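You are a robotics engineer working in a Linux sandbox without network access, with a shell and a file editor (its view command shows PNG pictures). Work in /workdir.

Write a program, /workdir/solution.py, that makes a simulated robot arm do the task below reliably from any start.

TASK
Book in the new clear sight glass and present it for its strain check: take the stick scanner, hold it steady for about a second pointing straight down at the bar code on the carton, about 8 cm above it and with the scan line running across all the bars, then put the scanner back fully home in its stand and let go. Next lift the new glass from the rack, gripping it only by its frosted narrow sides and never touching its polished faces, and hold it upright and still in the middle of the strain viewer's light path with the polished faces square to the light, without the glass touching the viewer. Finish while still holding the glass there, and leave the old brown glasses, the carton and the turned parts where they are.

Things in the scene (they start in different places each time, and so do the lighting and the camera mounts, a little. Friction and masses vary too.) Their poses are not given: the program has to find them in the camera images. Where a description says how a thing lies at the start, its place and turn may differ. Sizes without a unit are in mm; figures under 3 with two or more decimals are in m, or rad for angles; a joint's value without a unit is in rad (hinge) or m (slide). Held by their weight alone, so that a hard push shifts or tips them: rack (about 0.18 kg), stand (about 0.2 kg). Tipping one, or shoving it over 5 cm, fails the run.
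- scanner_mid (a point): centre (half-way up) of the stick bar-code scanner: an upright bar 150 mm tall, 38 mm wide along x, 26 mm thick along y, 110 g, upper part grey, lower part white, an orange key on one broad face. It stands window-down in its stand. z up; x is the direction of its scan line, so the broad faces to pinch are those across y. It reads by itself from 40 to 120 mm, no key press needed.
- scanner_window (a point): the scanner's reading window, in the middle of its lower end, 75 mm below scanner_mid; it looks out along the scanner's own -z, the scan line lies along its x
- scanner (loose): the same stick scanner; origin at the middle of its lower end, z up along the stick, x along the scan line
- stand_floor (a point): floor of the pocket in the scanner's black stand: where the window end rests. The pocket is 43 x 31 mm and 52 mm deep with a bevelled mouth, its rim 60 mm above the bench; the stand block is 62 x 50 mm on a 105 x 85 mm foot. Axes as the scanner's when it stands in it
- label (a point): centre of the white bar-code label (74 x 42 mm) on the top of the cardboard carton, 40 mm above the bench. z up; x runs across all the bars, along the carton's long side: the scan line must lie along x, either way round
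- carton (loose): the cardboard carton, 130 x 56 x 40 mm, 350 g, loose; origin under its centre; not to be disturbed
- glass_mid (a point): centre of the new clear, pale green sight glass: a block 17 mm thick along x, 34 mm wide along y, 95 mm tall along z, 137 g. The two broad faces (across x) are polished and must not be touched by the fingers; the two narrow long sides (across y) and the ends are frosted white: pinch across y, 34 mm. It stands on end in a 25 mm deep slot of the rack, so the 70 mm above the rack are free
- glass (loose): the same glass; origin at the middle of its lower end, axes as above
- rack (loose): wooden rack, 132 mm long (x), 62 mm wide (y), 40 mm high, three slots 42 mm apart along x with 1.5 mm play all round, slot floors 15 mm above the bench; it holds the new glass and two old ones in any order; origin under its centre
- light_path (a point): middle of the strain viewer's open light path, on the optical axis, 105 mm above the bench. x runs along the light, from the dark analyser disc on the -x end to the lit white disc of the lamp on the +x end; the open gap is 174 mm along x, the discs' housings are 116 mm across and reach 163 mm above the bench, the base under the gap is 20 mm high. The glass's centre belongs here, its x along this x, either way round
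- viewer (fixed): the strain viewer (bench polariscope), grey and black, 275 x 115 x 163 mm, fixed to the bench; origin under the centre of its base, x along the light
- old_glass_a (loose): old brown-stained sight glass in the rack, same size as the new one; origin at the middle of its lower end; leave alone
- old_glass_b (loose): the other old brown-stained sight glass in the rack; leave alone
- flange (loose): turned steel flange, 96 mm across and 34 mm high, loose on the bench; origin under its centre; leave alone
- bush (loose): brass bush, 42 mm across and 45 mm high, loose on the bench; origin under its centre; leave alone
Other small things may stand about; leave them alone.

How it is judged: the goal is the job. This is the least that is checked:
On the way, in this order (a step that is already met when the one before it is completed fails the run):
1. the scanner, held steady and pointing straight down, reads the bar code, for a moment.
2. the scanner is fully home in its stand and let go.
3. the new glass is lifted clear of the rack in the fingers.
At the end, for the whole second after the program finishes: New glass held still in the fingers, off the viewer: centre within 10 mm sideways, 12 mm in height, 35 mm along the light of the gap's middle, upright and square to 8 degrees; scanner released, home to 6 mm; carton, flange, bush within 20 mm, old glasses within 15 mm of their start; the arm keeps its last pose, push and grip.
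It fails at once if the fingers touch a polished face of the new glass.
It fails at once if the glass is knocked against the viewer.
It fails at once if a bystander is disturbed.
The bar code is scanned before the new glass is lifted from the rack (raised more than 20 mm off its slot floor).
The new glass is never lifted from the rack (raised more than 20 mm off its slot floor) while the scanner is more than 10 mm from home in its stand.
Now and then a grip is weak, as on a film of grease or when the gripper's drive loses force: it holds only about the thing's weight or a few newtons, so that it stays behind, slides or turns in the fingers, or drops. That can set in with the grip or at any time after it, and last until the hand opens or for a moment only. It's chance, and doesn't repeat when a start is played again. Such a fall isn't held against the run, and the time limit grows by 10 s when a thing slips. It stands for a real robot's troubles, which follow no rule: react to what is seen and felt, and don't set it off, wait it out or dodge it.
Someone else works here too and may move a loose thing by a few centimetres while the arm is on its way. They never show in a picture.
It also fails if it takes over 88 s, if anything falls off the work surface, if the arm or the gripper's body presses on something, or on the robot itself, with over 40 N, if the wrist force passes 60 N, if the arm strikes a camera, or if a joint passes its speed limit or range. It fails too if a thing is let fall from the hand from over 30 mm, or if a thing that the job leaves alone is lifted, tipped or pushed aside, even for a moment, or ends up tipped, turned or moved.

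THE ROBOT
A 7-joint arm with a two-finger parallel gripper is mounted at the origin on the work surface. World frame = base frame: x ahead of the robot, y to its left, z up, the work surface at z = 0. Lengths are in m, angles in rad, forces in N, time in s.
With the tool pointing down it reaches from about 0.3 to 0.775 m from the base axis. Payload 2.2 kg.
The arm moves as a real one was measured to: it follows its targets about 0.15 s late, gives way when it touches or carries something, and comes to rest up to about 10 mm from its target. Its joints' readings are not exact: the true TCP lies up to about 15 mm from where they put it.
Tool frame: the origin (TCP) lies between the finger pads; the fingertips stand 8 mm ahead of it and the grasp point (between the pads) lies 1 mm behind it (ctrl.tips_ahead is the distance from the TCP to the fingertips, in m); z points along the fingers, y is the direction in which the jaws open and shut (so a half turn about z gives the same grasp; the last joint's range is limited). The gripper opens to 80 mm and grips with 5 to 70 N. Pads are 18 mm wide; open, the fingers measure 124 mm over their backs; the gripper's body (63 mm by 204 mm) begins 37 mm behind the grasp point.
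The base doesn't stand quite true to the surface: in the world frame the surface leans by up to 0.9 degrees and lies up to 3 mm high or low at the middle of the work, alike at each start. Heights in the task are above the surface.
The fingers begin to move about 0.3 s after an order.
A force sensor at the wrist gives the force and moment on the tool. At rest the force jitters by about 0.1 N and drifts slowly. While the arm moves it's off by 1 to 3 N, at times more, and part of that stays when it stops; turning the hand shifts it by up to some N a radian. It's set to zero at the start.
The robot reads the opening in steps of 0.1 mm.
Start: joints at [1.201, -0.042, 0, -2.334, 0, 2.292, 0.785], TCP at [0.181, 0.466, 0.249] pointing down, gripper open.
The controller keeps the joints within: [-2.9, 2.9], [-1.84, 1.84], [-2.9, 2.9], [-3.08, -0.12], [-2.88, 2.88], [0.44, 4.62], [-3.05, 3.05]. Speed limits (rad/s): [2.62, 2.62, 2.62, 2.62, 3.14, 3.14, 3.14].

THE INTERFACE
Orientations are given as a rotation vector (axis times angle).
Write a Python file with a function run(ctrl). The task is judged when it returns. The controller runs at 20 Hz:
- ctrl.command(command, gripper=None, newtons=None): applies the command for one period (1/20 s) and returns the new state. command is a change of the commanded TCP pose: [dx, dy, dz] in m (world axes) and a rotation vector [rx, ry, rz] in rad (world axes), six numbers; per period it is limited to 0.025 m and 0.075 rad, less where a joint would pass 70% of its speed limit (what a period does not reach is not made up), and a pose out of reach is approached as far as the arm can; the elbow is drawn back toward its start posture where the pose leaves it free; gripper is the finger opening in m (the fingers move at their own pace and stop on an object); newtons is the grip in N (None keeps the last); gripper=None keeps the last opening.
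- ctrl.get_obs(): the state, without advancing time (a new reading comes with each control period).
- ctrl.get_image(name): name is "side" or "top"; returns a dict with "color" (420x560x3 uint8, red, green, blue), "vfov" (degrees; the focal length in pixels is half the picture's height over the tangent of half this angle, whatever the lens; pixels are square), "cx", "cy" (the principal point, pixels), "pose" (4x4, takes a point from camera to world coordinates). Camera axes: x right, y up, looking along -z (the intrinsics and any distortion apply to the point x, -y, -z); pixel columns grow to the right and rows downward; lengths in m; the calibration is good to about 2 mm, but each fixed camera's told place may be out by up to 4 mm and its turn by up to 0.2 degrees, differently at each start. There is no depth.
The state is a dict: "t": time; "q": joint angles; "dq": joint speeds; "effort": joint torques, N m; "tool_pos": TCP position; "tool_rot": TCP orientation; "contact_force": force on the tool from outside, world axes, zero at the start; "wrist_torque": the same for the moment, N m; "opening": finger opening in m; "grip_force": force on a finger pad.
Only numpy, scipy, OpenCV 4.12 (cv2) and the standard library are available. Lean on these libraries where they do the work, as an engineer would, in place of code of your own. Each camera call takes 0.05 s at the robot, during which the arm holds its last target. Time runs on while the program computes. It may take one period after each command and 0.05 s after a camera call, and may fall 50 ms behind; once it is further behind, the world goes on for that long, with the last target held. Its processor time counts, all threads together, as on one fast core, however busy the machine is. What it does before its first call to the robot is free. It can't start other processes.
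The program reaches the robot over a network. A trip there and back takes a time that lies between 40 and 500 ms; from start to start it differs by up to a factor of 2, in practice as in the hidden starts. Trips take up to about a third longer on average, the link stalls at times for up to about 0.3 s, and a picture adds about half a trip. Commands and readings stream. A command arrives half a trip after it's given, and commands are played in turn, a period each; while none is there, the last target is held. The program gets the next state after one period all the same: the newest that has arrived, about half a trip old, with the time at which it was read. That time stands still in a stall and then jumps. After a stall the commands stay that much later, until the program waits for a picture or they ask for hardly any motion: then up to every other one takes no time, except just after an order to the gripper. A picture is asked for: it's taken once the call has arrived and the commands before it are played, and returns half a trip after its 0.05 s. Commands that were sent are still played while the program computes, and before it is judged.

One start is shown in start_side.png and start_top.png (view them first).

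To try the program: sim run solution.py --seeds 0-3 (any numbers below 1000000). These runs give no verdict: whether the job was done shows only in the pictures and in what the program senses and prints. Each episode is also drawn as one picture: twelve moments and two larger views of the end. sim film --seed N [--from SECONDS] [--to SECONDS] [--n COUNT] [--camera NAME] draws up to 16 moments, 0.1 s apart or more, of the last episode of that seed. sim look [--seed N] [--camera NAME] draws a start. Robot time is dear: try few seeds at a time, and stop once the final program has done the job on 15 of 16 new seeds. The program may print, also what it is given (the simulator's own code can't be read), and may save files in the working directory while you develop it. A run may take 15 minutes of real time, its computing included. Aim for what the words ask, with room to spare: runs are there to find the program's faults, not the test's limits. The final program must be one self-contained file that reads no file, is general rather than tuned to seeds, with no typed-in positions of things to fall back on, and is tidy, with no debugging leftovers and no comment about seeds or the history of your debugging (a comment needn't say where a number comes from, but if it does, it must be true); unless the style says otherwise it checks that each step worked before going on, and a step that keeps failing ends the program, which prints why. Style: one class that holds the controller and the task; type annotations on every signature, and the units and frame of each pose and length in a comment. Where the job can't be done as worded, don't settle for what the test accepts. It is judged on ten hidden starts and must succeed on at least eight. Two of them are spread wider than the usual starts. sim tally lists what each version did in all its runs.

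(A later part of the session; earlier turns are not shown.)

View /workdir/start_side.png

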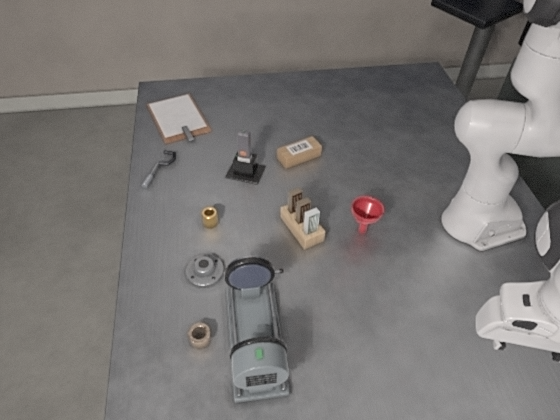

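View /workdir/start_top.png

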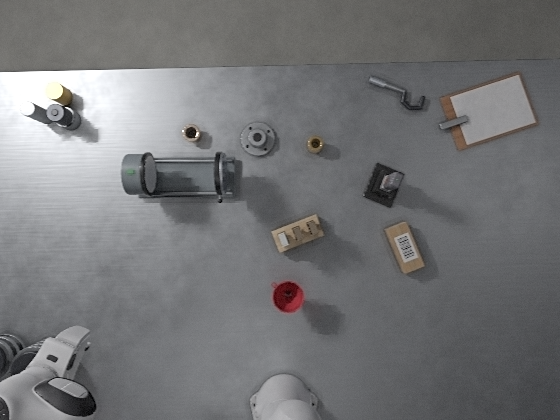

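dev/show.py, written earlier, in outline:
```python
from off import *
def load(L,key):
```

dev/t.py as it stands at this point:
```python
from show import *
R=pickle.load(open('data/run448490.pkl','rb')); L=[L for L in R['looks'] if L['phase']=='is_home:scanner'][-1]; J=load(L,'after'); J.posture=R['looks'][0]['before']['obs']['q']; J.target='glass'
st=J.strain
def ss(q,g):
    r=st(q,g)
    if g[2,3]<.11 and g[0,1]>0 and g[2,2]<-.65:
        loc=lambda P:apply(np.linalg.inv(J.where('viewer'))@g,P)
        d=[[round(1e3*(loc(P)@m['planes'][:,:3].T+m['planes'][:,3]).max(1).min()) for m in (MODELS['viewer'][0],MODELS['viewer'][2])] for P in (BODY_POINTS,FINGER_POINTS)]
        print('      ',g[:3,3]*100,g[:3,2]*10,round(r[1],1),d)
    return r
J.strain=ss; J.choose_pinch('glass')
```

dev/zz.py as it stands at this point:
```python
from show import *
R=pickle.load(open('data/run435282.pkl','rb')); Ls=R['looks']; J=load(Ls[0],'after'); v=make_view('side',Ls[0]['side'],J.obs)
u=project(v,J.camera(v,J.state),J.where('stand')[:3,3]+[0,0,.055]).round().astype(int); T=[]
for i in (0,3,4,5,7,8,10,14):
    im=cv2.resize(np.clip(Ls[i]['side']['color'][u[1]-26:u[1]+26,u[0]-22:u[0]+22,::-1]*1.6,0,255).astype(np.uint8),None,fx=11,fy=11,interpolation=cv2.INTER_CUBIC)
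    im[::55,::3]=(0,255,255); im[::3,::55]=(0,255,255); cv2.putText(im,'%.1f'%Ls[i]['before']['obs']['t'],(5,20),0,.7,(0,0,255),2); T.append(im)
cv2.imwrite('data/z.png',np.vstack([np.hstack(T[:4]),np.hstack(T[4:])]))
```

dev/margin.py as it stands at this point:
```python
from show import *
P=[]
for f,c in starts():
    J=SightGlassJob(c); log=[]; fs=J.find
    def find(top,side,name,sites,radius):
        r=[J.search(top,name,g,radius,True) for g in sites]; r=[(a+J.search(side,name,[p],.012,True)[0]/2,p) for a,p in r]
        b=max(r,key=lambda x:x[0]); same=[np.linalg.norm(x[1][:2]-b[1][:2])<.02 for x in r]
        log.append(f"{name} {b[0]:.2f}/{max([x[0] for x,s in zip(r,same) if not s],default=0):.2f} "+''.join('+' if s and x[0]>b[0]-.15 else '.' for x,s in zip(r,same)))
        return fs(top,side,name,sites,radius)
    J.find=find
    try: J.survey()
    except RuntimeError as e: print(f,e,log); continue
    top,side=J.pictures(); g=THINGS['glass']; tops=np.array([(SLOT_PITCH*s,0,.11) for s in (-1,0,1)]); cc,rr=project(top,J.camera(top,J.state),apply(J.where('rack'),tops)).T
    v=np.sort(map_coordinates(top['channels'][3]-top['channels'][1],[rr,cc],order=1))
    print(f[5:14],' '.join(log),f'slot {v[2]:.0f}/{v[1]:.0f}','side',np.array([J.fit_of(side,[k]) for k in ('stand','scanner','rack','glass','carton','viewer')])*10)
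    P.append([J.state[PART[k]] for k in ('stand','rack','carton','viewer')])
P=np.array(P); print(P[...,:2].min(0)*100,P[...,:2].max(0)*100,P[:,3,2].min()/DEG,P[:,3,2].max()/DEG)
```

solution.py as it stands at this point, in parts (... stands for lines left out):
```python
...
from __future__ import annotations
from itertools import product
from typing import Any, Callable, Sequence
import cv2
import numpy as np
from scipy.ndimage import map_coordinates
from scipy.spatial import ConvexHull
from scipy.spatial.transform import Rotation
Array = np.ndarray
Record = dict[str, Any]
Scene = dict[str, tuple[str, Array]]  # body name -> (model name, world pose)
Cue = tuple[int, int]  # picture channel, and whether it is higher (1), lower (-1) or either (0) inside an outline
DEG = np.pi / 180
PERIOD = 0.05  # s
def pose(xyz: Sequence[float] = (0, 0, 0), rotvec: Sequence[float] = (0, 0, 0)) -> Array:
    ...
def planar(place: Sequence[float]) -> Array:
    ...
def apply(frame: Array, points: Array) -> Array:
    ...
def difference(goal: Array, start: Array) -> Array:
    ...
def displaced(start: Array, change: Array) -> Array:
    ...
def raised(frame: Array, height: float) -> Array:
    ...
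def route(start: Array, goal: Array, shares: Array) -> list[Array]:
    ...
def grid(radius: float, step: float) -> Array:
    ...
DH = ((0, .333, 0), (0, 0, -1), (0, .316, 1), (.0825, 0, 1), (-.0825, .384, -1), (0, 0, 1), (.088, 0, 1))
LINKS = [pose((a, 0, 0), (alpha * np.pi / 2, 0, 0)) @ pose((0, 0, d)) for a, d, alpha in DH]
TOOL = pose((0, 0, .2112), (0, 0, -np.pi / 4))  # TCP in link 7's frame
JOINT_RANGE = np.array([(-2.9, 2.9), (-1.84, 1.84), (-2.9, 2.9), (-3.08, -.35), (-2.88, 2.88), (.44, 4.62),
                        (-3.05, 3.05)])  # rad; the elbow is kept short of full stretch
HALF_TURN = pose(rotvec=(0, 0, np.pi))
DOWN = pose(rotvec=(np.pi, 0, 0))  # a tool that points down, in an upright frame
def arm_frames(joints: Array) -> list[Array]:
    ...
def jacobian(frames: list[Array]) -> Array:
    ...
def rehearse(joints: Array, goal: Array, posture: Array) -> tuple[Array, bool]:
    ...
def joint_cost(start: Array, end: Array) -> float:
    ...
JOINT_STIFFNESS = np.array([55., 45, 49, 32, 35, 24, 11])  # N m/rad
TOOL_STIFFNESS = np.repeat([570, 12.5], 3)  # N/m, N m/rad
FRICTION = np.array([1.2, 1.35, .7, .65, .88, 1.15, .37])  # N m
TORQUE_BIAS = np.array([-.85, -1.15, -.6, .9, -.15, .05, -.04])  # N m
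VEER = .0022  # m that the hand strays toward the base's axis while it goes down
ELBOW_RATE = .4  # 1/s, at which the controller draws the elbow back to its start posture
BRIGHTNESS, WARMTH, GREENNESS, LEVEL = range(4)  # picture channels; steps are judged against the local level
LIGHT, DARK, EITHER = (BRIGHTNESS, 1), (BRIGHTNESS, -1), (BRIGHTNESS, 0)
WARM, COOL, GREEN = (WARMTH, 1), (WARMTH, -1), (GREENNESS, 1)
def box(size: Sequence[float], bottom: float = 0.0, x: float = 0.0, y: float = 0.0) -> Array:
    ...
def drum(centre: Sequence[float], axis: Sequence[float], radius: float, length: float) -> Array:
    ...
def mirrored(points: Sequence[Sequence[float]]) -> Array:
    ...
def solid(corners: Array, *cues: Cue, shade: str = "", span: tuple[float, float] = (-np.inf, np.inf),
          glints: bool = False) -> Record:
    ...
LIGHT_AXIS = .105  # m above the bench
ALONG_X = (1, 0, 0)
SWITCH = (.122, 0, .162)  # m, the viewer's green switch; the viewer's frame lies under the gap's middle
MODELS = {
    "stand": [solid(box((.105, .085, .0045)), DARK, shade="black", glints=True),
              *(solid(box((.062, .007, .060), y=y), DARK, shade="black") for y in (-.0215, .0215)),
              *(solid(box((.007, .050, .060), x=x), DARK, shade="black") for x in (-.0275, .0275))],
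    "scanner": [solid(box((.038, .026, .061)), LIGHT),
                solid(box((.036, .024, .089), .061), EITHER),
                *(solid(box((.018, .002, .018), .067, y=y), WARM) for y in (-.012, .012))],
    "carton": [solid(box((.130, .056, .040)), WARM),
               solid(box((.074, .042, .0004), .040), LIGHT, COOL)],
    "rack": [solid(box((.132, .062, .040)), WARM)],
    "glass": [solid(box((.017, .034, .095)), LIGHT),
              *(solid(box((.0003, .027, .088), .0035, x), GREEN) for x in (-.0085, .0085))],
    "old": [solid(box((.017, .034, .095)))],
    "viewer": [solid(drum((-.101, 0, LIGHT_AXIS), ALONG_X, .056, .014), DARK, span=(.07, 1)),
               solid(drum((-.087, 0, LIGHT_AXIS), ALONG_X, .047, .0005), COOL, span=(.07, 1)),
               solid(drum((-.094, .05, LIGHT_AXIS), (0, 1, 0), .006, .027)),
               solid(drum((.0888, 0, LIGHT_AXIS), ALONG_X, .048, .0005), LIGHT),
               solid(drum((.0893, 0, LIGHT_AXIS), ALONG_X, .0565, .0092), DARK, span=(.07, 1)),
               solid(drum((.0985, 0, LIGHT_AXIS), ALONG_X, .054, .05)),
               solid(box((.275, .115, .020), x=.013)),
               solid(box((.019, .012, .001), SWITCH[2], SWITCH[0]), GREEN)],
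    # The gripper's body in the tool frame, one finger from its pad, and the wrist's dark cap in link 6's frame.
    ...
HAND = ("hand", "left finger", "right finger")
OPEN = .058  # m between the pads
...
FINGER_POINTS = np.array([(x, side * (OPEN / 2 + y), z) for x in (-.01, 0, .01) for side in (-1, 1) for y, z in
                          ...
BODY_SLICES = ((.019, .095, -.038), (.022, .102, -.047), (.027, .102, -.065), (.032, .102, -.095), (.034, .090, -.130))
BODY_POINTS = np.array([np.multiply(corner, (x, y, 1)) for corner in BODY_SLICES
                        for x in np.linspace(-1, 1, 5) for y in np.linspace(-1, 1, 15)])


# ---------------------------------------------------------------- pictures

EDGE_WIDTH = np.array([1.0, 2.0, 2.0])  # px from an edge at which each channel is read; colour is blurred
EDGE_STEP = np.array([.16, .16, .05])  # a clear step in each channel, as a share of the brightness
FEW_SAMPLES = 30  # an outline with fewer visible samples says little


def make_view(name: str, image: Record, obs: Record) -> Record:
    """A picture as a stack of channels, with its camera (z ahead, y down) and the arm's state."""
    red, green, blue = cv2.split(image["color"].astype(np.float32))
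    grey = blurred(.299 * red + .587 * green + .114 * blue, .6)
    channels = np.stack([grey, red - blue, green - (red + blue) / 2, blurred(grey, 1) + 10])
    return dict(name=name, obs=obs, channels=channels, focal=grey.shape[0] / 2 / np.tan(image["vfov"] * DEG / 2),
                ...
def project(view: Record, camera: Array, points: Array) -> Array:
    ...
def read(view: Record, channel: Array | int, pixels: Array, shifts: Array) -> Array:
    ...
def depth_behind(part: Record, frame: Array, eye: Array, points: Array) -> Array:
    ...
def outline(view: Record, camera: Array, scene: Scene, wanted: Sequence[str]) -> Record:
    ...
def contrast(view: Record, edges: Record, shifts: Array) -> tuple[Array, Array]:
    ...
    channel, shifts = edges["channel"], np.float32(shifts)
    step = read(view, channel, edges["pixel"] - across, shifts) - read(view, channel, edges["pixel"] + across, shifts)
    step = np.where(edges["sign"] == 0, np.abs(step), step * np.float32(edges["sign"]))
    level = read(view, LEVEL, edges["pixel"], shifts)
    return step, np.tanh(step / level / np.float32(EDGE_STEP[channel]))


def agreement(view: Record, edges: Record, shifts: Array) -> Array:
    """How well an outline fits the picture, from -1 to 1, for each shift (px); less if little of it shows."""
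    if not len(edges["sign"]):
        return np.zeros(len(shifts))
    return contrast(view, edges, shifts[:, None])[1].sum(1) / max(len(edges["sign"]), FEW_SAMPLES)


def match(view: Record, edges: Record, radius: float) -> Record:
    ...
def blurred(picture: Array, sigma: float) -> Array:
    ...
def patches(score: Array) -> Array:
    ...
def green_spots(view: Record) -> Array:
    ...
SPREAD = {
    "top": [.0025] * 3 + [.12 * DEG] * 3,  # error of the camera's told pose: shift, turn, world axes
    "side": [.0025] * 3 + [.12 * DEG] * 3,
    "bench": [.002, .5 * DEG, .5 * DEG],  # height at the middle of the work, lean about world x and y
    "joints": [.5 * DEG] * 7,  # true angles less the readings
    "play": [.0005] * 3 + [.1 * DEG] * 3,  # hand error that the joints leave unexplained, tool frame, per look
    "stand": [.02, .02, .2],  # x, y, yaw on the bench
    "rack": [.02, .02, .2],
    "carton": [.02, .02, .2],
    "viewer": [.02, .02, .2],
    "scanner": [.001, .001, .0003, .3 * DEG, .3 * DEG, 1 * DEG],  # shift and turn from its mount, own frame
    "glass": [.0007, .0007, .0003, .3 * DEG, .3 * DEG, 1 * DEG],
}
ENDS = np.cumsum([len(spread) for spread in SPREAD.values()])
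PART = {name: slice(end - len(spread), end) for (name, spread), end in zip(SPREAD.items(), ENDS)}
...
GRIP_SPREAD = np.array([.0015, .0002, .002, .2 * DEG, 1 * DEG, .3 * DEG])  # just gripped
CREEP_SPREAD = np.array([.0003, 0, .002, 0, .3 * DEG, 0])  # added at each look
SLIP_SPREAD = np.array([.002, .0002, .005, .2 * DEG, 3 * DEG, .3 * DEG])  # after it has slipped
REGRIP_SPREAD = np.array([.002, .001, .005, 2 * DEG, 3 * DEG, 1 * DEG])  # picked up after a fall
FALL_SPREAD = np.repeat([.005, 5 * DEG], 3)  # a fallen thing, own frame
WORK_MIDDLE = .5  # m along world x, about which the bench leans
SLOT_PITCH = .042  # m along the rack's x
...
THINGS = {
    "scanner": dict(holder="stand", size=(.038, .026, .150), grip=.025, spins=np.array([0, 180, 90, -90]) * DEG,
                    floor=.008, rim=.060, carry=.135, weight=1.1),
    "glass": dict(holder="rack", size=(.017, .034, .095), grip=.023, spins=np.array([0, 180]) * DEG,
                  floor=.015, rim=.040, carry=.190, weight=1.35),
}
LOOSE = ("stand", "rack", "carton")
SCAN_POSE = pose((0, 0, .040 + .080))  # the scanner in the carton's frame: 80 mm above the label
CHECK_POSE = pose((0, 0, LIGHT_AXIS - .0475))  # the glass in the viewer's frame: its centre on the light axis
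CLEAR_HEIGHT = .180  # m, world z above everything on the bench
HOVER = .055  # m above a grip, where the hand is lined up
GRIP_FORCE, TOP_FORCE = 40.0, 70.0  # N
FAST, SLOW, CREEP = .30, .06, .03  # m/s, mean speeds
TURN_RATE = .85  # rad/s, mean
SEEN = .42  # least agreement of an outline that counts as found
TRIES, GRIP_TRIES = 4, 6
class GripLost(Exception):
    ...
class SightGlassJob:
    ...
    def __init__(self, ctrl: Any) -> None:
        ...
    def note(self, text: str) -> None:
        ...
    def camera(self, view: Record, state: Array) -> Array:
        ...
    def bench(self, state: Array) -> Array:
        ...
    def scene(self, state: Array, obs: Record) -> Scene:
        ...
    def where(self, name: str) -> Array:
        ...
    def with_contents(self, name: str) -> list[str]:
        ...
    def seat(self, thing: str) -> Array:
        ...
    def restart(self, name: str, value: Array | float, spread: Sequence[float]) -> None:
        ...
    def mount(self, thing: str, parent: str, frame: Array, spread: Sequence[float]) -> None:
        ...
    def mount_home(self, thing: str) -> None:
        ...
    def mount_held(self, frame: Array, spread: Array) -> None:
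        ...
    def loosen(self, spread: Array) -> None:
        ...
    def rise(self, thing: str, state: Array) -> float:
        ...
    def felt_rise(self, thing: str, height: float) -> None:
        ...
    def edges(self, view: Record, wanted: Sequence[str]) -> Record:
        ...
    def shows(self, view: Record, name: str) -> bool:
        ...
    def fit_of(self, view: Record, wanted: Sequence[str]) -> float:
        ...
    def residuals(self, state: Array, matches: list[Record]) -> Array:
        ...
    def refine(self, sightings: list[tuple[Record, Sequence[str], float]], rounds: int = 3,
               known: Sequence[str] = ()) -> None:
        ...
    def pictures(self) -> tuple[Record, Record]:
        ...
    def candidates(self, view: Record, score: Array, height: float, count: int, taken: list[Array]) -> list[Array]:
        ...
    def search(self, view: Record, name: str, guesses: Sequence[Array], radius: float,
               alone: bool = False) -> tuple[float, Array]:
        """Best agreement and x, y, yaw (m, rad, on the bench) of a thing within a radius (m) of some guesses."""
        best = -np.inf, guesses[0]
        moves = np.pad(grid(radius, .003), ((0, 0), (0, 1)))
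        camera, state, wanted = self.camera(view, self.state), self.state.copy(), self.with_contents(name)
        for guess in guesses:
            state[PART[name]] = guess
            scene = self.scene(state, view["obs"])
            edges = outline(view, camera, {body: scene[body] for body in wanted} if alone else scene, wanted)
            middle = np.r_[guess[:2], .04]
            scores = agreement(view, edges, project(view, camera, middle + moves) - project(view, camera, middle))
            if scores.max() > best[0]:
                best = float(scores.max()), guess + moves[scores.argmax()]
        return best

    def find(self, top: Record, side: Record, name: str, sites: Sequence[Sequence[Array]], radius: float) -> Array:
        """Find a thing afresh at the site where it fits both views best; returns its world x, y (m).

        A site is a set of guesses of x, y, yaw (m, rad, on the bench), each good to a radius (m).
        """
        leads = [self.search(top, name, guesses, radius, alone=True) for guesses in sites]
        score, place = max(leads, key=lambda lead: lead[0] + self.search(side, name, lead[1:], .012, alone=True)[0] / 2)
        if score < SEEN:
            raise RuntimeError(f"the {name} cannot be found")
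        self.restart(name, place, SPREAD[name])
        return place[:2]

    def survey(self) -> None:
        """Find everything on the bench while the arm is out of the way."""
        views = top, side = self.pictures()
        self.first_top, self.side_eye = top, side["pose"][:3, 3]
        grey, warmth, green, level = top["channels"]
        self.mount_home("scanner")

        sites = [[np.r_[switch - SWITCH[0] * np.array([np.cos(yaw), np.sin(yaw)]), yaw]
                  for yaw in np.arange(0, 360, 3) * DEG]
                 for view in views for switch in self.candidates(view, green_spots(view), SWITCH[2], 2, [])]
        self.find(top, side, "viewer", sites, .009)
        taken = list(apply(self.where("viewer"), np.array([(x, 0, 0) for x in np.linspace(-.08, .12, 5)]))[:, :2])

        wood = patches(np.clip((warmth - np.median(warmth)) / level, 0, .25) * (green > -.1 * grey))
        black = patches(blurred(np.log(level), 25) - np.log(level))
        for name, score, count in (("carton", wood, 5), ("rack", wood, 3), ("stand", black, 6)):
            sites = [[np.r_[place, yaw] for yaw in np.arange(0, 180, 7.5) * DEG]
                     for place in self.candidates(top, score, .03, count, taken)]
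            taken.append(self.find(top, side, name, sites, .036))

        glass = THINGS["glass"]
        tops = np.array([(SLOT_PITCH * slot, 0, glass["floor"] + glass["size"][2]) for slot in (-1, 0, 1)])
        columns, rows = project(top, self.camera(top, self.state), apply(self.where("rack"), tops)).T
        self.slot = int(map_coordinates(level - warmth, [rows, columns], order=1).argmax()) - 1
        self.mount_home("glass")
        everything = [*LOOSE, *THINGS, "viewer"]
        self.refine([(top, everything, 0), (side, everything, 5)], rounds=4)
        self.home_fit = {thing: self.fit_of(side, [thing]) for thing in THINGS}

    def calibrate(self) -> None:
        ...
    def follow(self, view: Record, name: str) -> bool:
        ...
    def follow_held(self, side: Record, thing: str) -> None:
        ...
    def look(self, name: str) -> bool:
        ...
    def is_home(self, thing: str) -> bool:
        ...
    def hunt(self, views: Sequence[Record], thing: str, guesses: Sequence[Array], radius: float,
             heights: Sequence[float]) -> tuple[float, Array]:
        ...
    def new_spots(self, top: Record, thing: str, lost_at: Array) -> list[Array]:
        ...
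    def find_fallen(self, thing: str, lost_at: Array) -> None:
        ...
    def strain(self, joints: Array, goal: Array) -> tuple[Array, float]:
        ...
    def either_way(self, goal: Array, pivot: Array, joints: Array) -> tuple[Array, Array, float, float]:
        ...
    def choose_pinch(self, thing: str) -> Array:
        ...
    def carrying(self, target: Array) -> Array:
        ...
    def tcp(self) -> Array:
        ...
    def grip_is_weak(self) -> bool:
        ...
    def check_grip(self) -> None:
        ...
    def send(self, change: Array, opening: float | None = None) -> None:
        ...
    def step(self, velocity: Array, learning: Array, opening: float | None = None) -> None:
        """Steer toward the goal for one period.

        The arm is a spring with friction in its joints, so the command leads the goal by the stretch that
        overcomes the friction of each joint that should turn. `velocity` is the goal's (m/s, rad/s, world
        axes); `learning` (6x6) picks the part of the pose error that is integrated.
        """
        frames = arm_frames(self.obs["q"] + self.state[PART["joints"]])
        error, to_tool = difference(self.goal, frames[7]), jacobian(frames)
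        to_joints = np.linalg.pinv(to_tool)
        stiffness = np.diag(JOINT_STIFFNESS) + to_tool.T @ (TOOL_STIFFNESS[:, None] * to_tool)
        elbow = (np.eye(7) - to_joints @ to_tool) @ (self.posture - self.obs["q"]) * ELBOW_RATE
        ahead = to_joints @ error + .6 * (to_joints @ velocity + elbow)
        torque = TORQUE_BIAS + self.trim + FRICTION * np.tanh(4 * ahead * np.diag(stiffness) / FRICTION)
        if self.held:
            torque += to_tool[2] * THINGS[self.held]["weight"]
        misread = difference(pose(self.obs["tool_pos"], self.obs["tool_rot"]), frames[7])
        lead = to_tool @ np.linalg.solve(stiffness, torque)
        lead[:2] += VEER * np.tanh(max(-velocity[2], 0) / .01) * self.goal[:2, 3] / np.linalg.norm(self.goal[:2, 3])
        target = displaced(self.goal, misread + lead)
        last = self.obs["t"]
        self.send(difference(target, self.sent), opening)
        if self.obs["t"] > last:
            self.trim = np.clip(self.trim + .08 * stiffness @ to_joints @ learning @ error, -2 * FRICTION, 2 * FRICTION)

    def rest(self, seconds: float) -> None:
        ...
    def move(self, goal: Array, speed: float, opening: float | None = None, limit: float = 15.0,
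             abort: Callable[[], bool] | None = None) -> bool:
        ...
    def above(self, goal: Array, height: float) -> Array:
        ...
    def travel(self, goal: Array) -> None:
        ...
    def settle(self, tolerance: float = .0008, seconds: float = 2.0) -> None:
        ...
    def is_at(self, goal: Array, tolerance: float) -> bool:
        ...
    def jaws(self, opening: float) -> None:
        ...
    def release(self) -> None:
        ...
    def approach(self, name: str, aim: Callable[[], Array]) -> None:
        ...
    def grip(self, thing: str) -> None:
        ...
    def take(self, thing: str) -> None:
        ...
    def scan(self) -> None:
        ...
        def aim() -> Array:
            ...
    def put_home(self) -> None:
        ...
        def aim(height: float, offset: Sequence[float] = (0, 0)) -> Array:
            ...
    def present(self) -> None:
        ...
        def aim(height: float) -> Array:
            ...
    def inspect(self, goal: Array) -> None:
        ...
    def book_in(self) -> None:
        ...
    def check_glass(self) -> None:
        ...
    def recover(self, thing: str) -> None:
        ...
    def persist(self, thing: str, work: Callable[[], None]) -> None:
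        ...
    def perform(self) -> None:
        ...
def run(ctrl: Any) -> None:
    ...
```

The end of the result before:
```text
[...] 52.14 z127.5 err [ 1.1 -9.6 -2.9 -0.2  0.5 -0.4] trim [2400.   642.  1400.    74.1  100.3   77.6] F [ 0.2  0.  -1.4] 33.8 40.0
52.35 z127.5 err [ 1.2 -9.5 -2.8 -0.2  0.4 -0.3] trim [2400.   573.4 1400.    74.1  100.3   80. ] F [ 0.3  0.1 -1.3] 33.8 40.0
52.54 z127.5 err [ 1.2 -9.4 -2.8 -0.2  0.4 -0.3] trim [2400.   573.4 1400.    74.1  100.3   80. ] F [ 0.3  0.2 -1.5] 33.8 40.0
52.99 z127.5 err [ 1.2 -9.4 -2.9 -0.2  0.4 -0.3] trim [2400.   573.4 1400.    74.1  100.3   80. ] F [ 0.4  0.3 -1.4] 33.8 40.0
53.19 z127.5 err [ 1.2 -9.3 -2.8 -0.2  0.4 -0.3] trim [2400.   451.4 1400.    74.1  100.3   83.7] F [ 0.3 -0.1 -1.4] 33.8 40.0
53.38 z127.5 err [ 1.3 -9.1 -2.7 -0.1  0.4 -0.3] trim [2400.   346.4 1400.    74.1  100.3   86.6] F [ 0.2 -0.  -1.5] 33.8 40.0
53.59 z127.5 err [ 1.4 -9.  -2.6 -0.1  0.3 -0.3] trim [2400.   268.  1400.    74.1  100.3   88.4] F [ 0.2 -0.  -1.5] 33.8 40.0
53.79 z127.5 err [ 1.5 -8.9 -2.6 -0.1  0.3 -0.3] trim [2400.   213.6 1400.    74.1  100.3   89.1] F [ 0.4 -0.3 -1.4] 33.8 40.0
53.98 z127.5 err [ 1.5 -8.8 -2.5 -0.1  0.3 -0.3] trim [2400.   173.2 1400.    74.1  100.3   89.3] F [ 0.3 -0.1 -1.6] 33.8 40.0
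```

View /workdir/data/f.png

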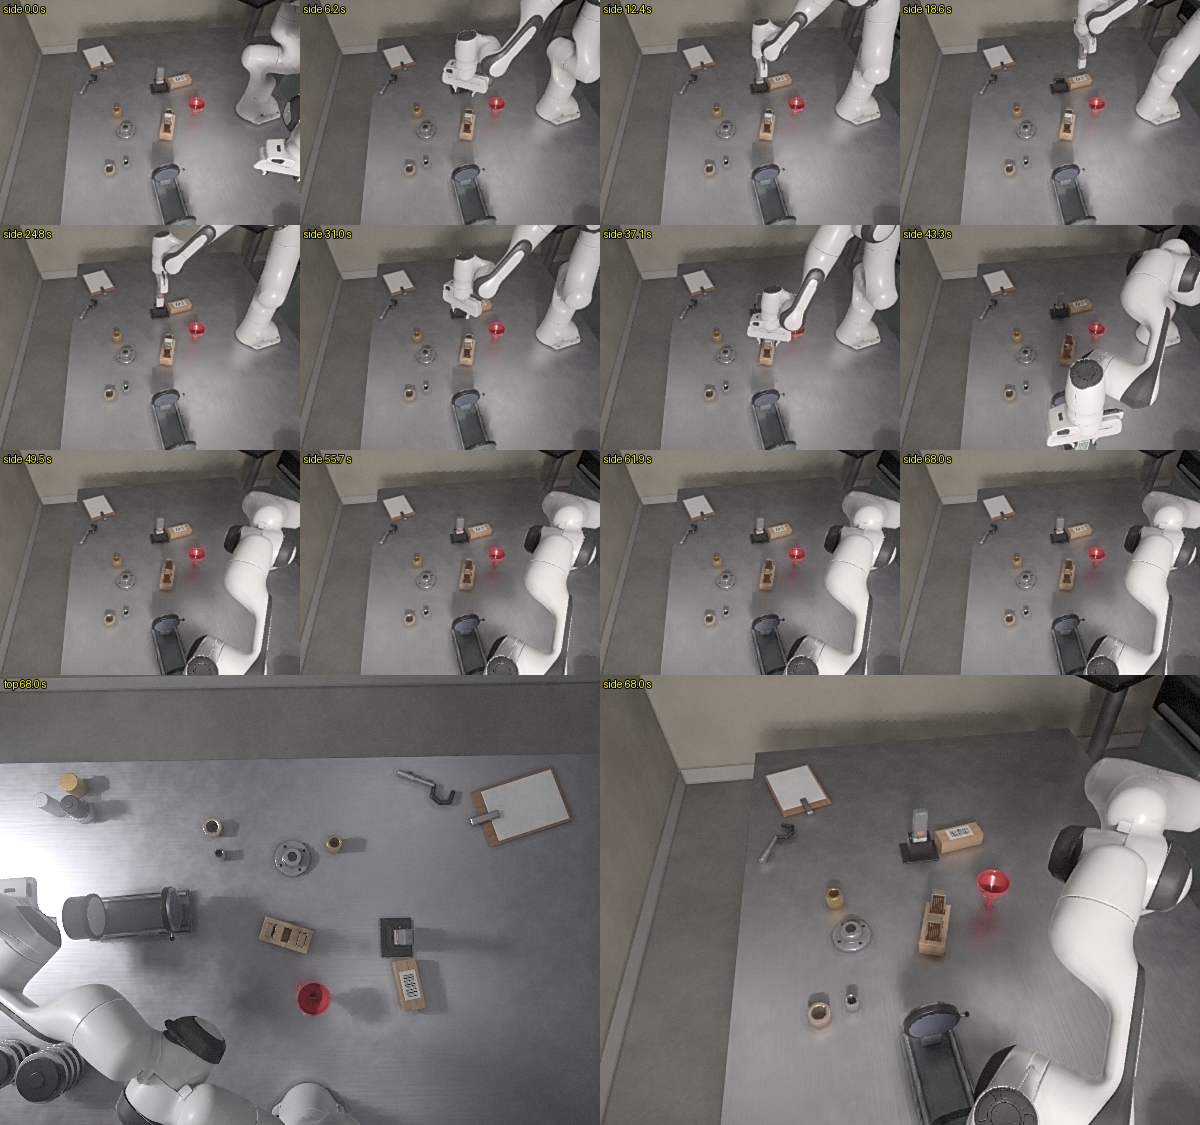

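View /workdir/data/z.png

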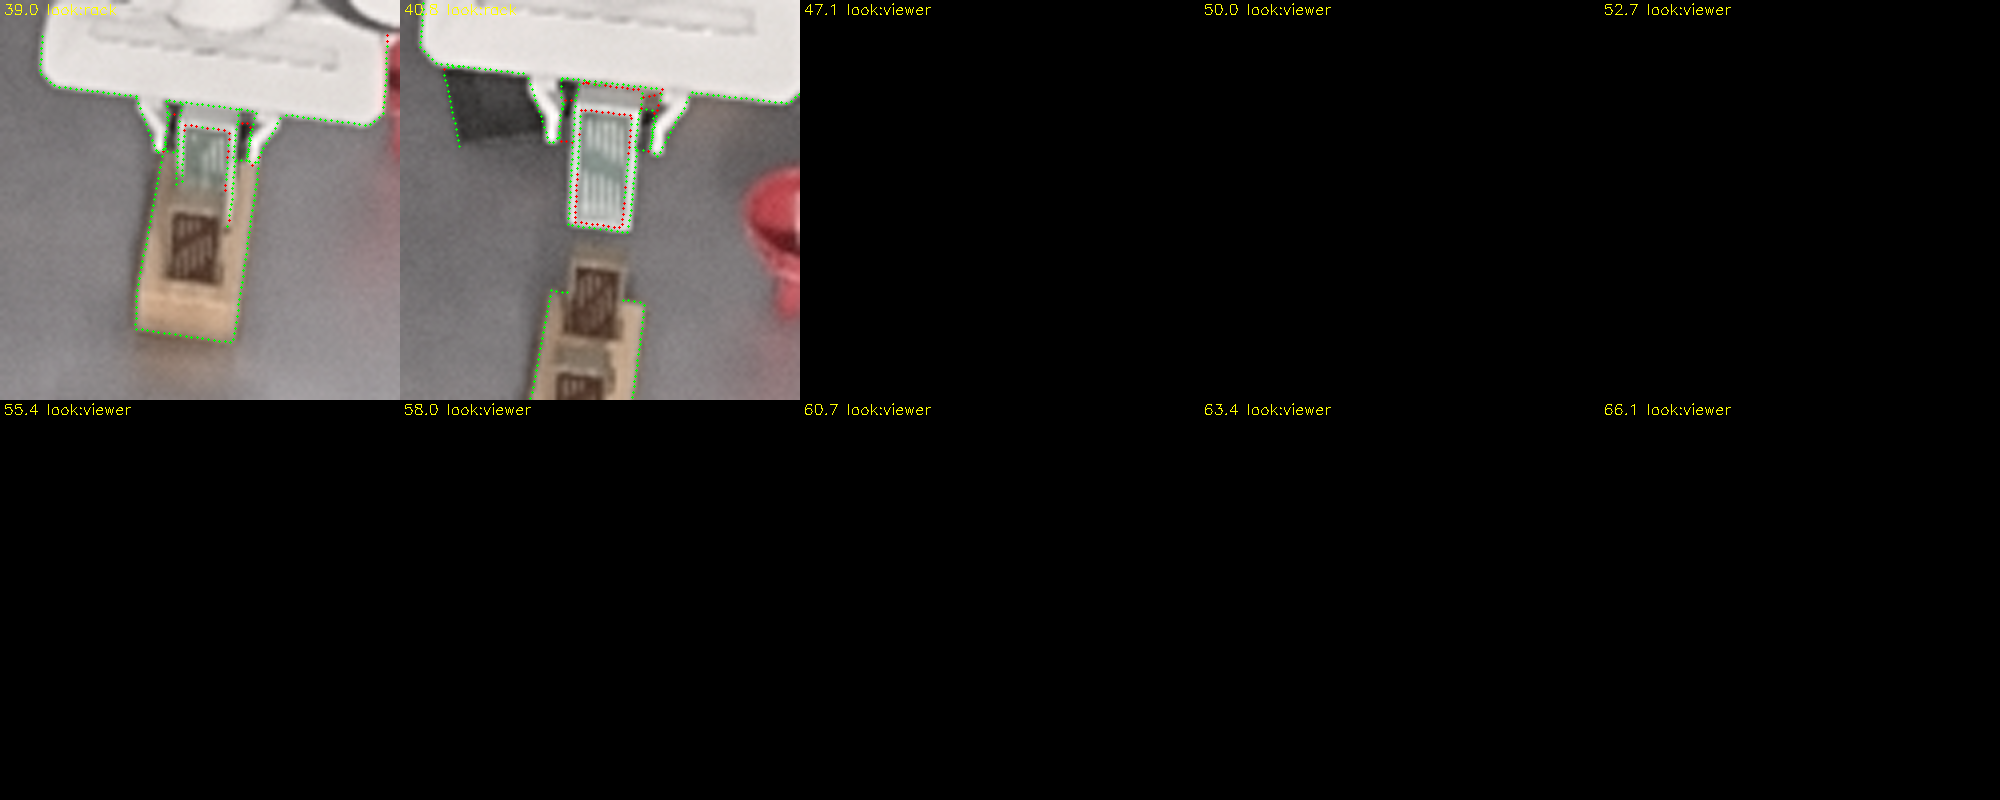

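```bash
cd /workdir && export OMP_NUM_THREADS=1; cat > dev/t.py <<'E'
from show import *
R=pickle.load(open('data/run436805.pkl','rb')); L=R['looks'][0]; J=SightGlassJob(Fake(L['top'],L['side'],L['before']['obs']))
V=top,side=J.pictures()
for v in V:
  for sw in J.candidates(v,green_spots(v),SWITCH[2],4,[]):
    s,p=J.search(top,'viewer',[np.r_[sw - SWITCH[0] * np.array([np.cos(yaw), np.sin(yaw)]), yaw] for yaw in np.arange(0, 360, 3) * DEG], .009,True)
    J.state[PART['viewer']]=p; print(v['name'],sw*100,round(s,2),p*[100,100,57],len(J.edges(top,['viewer'])['sign']))
cv2.imwrite('data/z.png',cv2.resize(np.vstack([np.hstack([L[v['name']]['color'][...,::-1],cv2.cvtColor(np.clip(128+green_spots(v)*15,0,255).astype(np.uint8),cv2.COLOR_GRAY2BGR)]) for v in V]),None,fx=1.6,fy=1.6))
E
python3 dev/t.py
```

View /workdir/data/z.png

```text
top [50.5 55.2] 0.73 [ 49.5  66.4 274.6] 66
top [66.4 -5.8] 0.11 [ 76.9  -0.8 202.9] 151
top [ 44.4 -24. ] 0.17 [ 56.1 -28.7 158.2] 150
top [ 28.9 -24.6] 0.21 [ 30.8 -11.5 262.6] 189
side [46.8 10.8] 0.14 [39.1  2.7 44.8] 198
side [68.8  3.9] 0.12 [ 56.2   8.6 340.2] 216
side [ 48.5 -14.1] 0.13 [ 38.9  -5.5 313.4] 200
side [ 44.2 -24.7] 0.18 [ 56.2 -28.5 158.2] 150
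```

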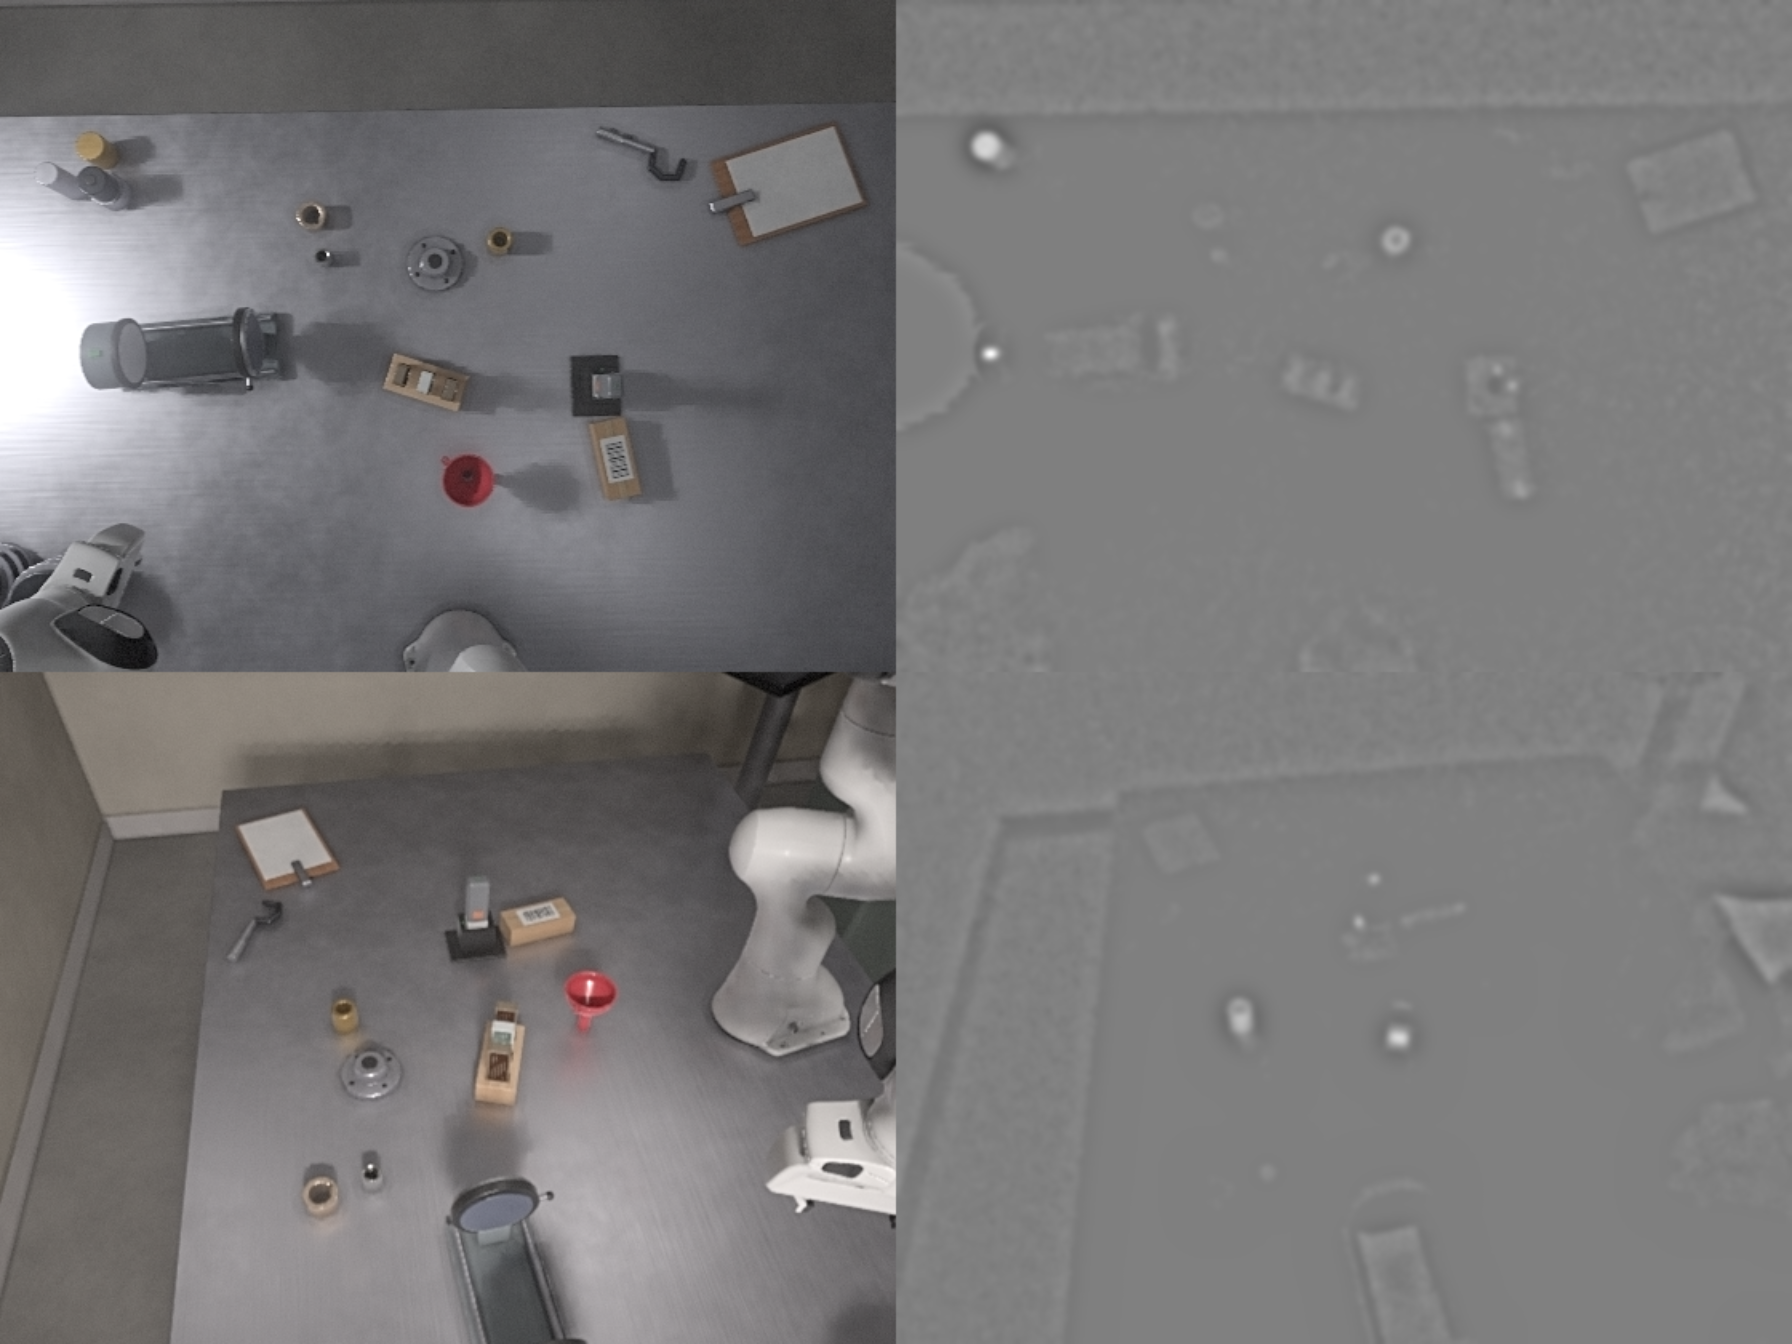

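```bash
cd /workdir && export OMP_NUM_THREADS=1; python3 - <<'E'
s=open('solution.py').read()
def rep(a,b):
    global s
    assert s.count(a)==1,(a,s.count(a)); s=s.replace(a,b)
rep('''FEW_SAMPLES = 30  # an outline with fewer visible samples says little
''','''FEW_SAMPLES = 30  # an outline with fewer visible samples says little
MANY_SAMPLES = 120  # needed in full where a thing could be anywhere
''')
rep('''def agreement(view: Record, edges: Record, shifts: Array) -> Array:
    """How well an outline fits the picture, from -1 to 1, for each shift (px); less if little of it shows."""''','''def agreement(view: Record, edges: Record, shifts: Array, enough: int = FEW_SAMPLES) -> Array:
    """How well an outline fits the picture, from -1 to 1, for each shift (px); less without enough samples."""''')
rep('max(len(edges["sign"]), FEW_SAMPLES)','max(len(edges["sign"]), enough)')
rep('''               alone: bool = False) -> tuple[float, Array]:
        """Best agreement and x, y, yaw (m, rad, on the bench) of a thing within a radius (m) of some guesses."""''','''               afresh: bool = False) -> tuple[float, Array]:
        """Best agreement and x, y, yaw (m, rad, on the bench) of a thing within a radius (m) of some guesses.

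        When it is sought afresh, the other bodies are left out and most of its outline must be in the picture.
        """''')
rep('''if alone else scene''','''if afresh else scene''')
rep('''            scores = agreement(view, edges, project(view, camera, middle + moves) - project(view, camera, middle))
''','''            shifts = project(view, camera, middle + moves) - project(view, camera, middle)
            scores = agreement(view, edges, shifts, MANY_SAMPLES if afresh else FEW_SAMPLES)
''')
rep('''        leads = [self.search(top, name, guesses, radius, alone=True) for guesses in sites]
        score, place = max(leads, key=lambda lead: lead[0] + self.search(side, name, lead[1:], .012, alone=True)[0] / 2)
''','''        leads = [self.search(top, name, guesses, radius, afresh=True) for guesses in sites]
        leads = [((2 * fit + self.search(side, name, [place], .012, afresh=True)[0]) / 3, place) for fit, place in leads]
        score, place = max(leads, key=lambda lead: lead[0])
'''.replace("leads = [((2 * fit + self.search(side, name, [place], .012, afresh=True)[0]) / 3, place) for fit, place in leads]","leads = [((2 * fit + self.search(side, name, [place], .012, afresh=True)[0]) / 3, place)\n                 for fit, place in leads]"))
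rep('''        sites = [[np.r_[switch - SWITCH[0] * np.array([np.cos(yaw), np.sin(yaw)]), yaw]
                  for yaw in np.arange(0, 360, 3) * DEG]
                 for view in views for switch in self.candidates(view, green_spots(view), SWITCH[2], 2, [])]
''','''        switches = [spot for view in views for spot in self.candidates(view, green_spots(view), SWITCH[2], 2, [])]
        sites = [[np.r_[switch - SWITCH[0] * np.array([np.cos(yaw), np.sin(yaw)]), yaw] for yaw in yaws]
                 for switch in switches for yaws in np.arange(0, 360, 3).reshape(3, -1) * DEG]
''')
rep('''            self.trim = np.clip(self.trim + .08 * stiffness @ to_joints @ learning @ error, -2 * FRICTION, 2 * FRICTION)
''','''            wanted = self.trim + .08 * stiffness @ to_joints @ learning @ error
            self.trim = np.clip(wanted, -2 * FRICTION, 2 * FRICTION)
            if np.linalg.norm(learning[:3] @ error) > .003:  # beyond friction: part of a command was not carried out
                self.sent = displaced(self.sent, to_tool @ np.linalg.solve(stiffness, self.trim - wanted))
''')
open('solution.py','w').write(s)
s=open('dev/margin.py').read()
s=s.replace("(a+J.search(side,name,[p],.012,True)[0]/2,p)","((2*a+J.search(side,name,[p],.012,True)[0])/3,p)").replace("x[0]>b[0]-.15","x[0]>b[0]-.1")
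s+="\nprint(np.sort(np.linalg.norm(P[...,:2],axis=2),0)[[0,1,-3,-2,-1]].T*100)\n"
open('dev/margin.py','w').write(s)
E
awk 'length>120{print FILENAME": "FNR}' solution.py; python3 dev/margin.py > data/m.txt; cut -c1-150 data/m.txt | tail -30; python3 - <<'E'
import re,numpy as np
A=np.array([[list(map(float,m)) for m in re.findall(r'(\d\.\d\d)/(\d\.\d\d)',l)] for l in open('/workdir/data/m.txt') if 'viewer' in l]); print(A.shape,A[...,0].min(0),(A[...,0]-A[...,1]).min(0))
import sys; sys.path.insert(0,'/workdir')
from solution import *
q=np.array([1.201,-0.042,0,-2.334,0,2.292,.785])
for z in (.13,.19,.265):
  print(z,[(r,rehearse(q,pose((r*.8,r*.6,z))@DOWN,q)[1]) for r in (.72,.74,.76,.78,.8)])
E
```

```text
hand45729 viewer 0.88/0.34 +.....+..... carton 0.79/0.39 +.... rack 0.68/0.50 +.. stand 0.87/0.35 .+.... slot 156/75 side [9.1 8.4 8.2 5.3 7.7 8. ]
hand46631 viewer 0.77/0.26 +.....+..... carton 0.76/0.38 .+... rack 0.65/0.44 +.+ stand 0.84/0.29 +..... slot 158/78 side [8.7 8.9 8.4 6.7 7.6 8.6]
hand46650 viewer 0.89/0.31 +.....+..... carton 0.75/0.37 .+... rack 0.64/0.49 +.. stand 0.83/0.38 ..+... slot 153/73 side [9.7 7.2 8.6 6.4 7.4 8.6]
run432804 viewer 0.91/0.28 +.....+..... carton 0.79/0.39 .+... rack 0.70/0.30 +.+ stand 0.87/0.34 ..+... slot 164/77 side [9.1 8.7 8.7 6.5 7.3 8.4]
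run435282 viewer 0.80/0.24 +.....+..... carton 0.79/0.38 +.... rack 0.71/0.44 +.. stand 0.84/0.30 .+.... slot 221/114 side [8.6 8.2 8.7 4.5 7.6 7.9]
run435869 viewer 0.89/0.33 +.....+..... carton 0.79/0.35 .+... rack 0.68/0.44 +.. stand 0.88/0.35 .+.... slot 164/79 side [9.2 8.8 8.5 6.7 7.3 8.3]
run436805 viewer 0.74/0.27 +........... carton 0.77/0.30 .+... rack 0.67/0.46 +.. stand 0.87/0.34 .+.... slot 169/88 side [8.9 8.7 8.2 6.5 7.3 8. ]
run444313 viewer 0.84/0.29 +.....+..... carton 0.76/0.32 .+... rack 0.61/0.38 +.. stand 0.90/0.36 .+.... slot 198/104 side [9.4 7.9 7.  6.8 7.1 8.4]
run444916 viewer 0.88/0.27 +.....+..... carton 0.79/0.37 .+... rack 0.66/0.44 +.. stand 0.83/0.44 +..... slot 163/73 side [9.  8.2 8.1 6.9 7.7 8.4]
run445034 viewer 0.91/0.37 +.....+..... carton 0.78/0.30 .+... rack 0.66/0.46 +.. stand 0.87/0.37 +..... slot 155/74 side [9.  6.9 7.1 6.9 7.6 8.4]
run446634 viewer 0.80/0.25 +.....+..... carton 0.75/0.32 .+... rack 0.66/0.44 +.. stand 0.86/0.31 +...+. slot 154/82 side [9.5 7.  8.4 6.9 7.3 7.7]
run448490 viewer 0.86/0.20 +.....+..... carton 0.77/0.25 .+... rack 0.64/0.43 +.. stand 0.87/0.35 +..... slot 195/95 side [9.7 6.2 7.7 5.4 7.6 8.5]
run449338 viewer 0.86/0.20 +.....+..... carton 0.79/0.26 .+... rack 0.63/0.43 +.. stand 0.88/0.32 .+.... slot 179/89 side [9.3 6.8 7.8 6.7 7.8 8.7]
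run450619 viewer 0.86/0.36 +.....+..... carton 0.81/0.33 .+... rack 0.69/0.49 +.. stand 0.89/0.33 +..... slot 153/74 side [9.1 8.9 8.4 7.1 7.8 8.4]
run458158 viewer 0.91/0.31 +.....+..... carton 0.79/0.43 .+... rack 0.66/0.44 +.. stand 0.86/0.34 ..+... slot 161/78 side [7.7 9.1 8.8 6.9 7.8 8.6]
run459938 viewer 0.91/0.35 +.....+..... carton 0.79/0.29 .+... rack 0.60/0.41 +.. stand 0.87/0.36 .+.... slot 184/91 side [9.  7.9 7.3 6.3 7.4 8. ]
run461492 viewer 0.82/0.27 +.....+..... carton 0.78/0.36 .+... rack 0.61/0.35 +.. stand 0.85/0.31 .+.... slot 163/83 side [8.8 8.8 8.1 6.8 7.4 8.1]
run465384 viewer 0.87/0.27 +.....+..... carton 0.78/0.48 .+... rack 0.69/0.56 +.. stand 0.81/0.33 .+.... slot 168/81 side [7.9 6.7 7.6 6.8 7.4 7.9]
run472347 viewer 0.87/0.27 +.....+..... carton 0.72/0.29 .+... rack 0.62/0.41 +.. stand 0.84/0.39 ...+.. slot 132/74 side [9.3 6.9 8.  7.  7.2 8.7]
[[ 44.5 -41. ]
 [ 42.3 -19.2]
 [ 32.1 -44.4]
 [ 38.7  16.2]] [[ 67.7 -12.7]
 [ 63.5   7. ]
 [ 54.9 -16.5]
 [ 62.7  42.9]] 73.04731881454968 106.66626945054831
[[47.7 47.7 71.3 71.4 71.4]
 [42.7 42.8 62.5 62.5 63.7]
 [41.9 42.1 66.4 66.4 69.1]
 [43.5 44.7 70.8 70.8 71. ]]
(67, 4, 2) [0.74 0.72 0.59 0.8 ] [0.44 0.3  0.1  0.39]
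0.13 [(0.72, np.True_), (0.74, np.True_), (0.76, np.True_), (0.78, np.True_), (0.8, np.True_)]
0.19 [(0.72, np.True_), (0.74, np.True_), (0.76, np.True_), (0.78, np.True_), (0.8, np.True_)]
0.265 [(0.72, np.True_), (0.74, np.True_), (0.76, np.True_), (0.78, np.True_), (0.8, np.True_)]
```

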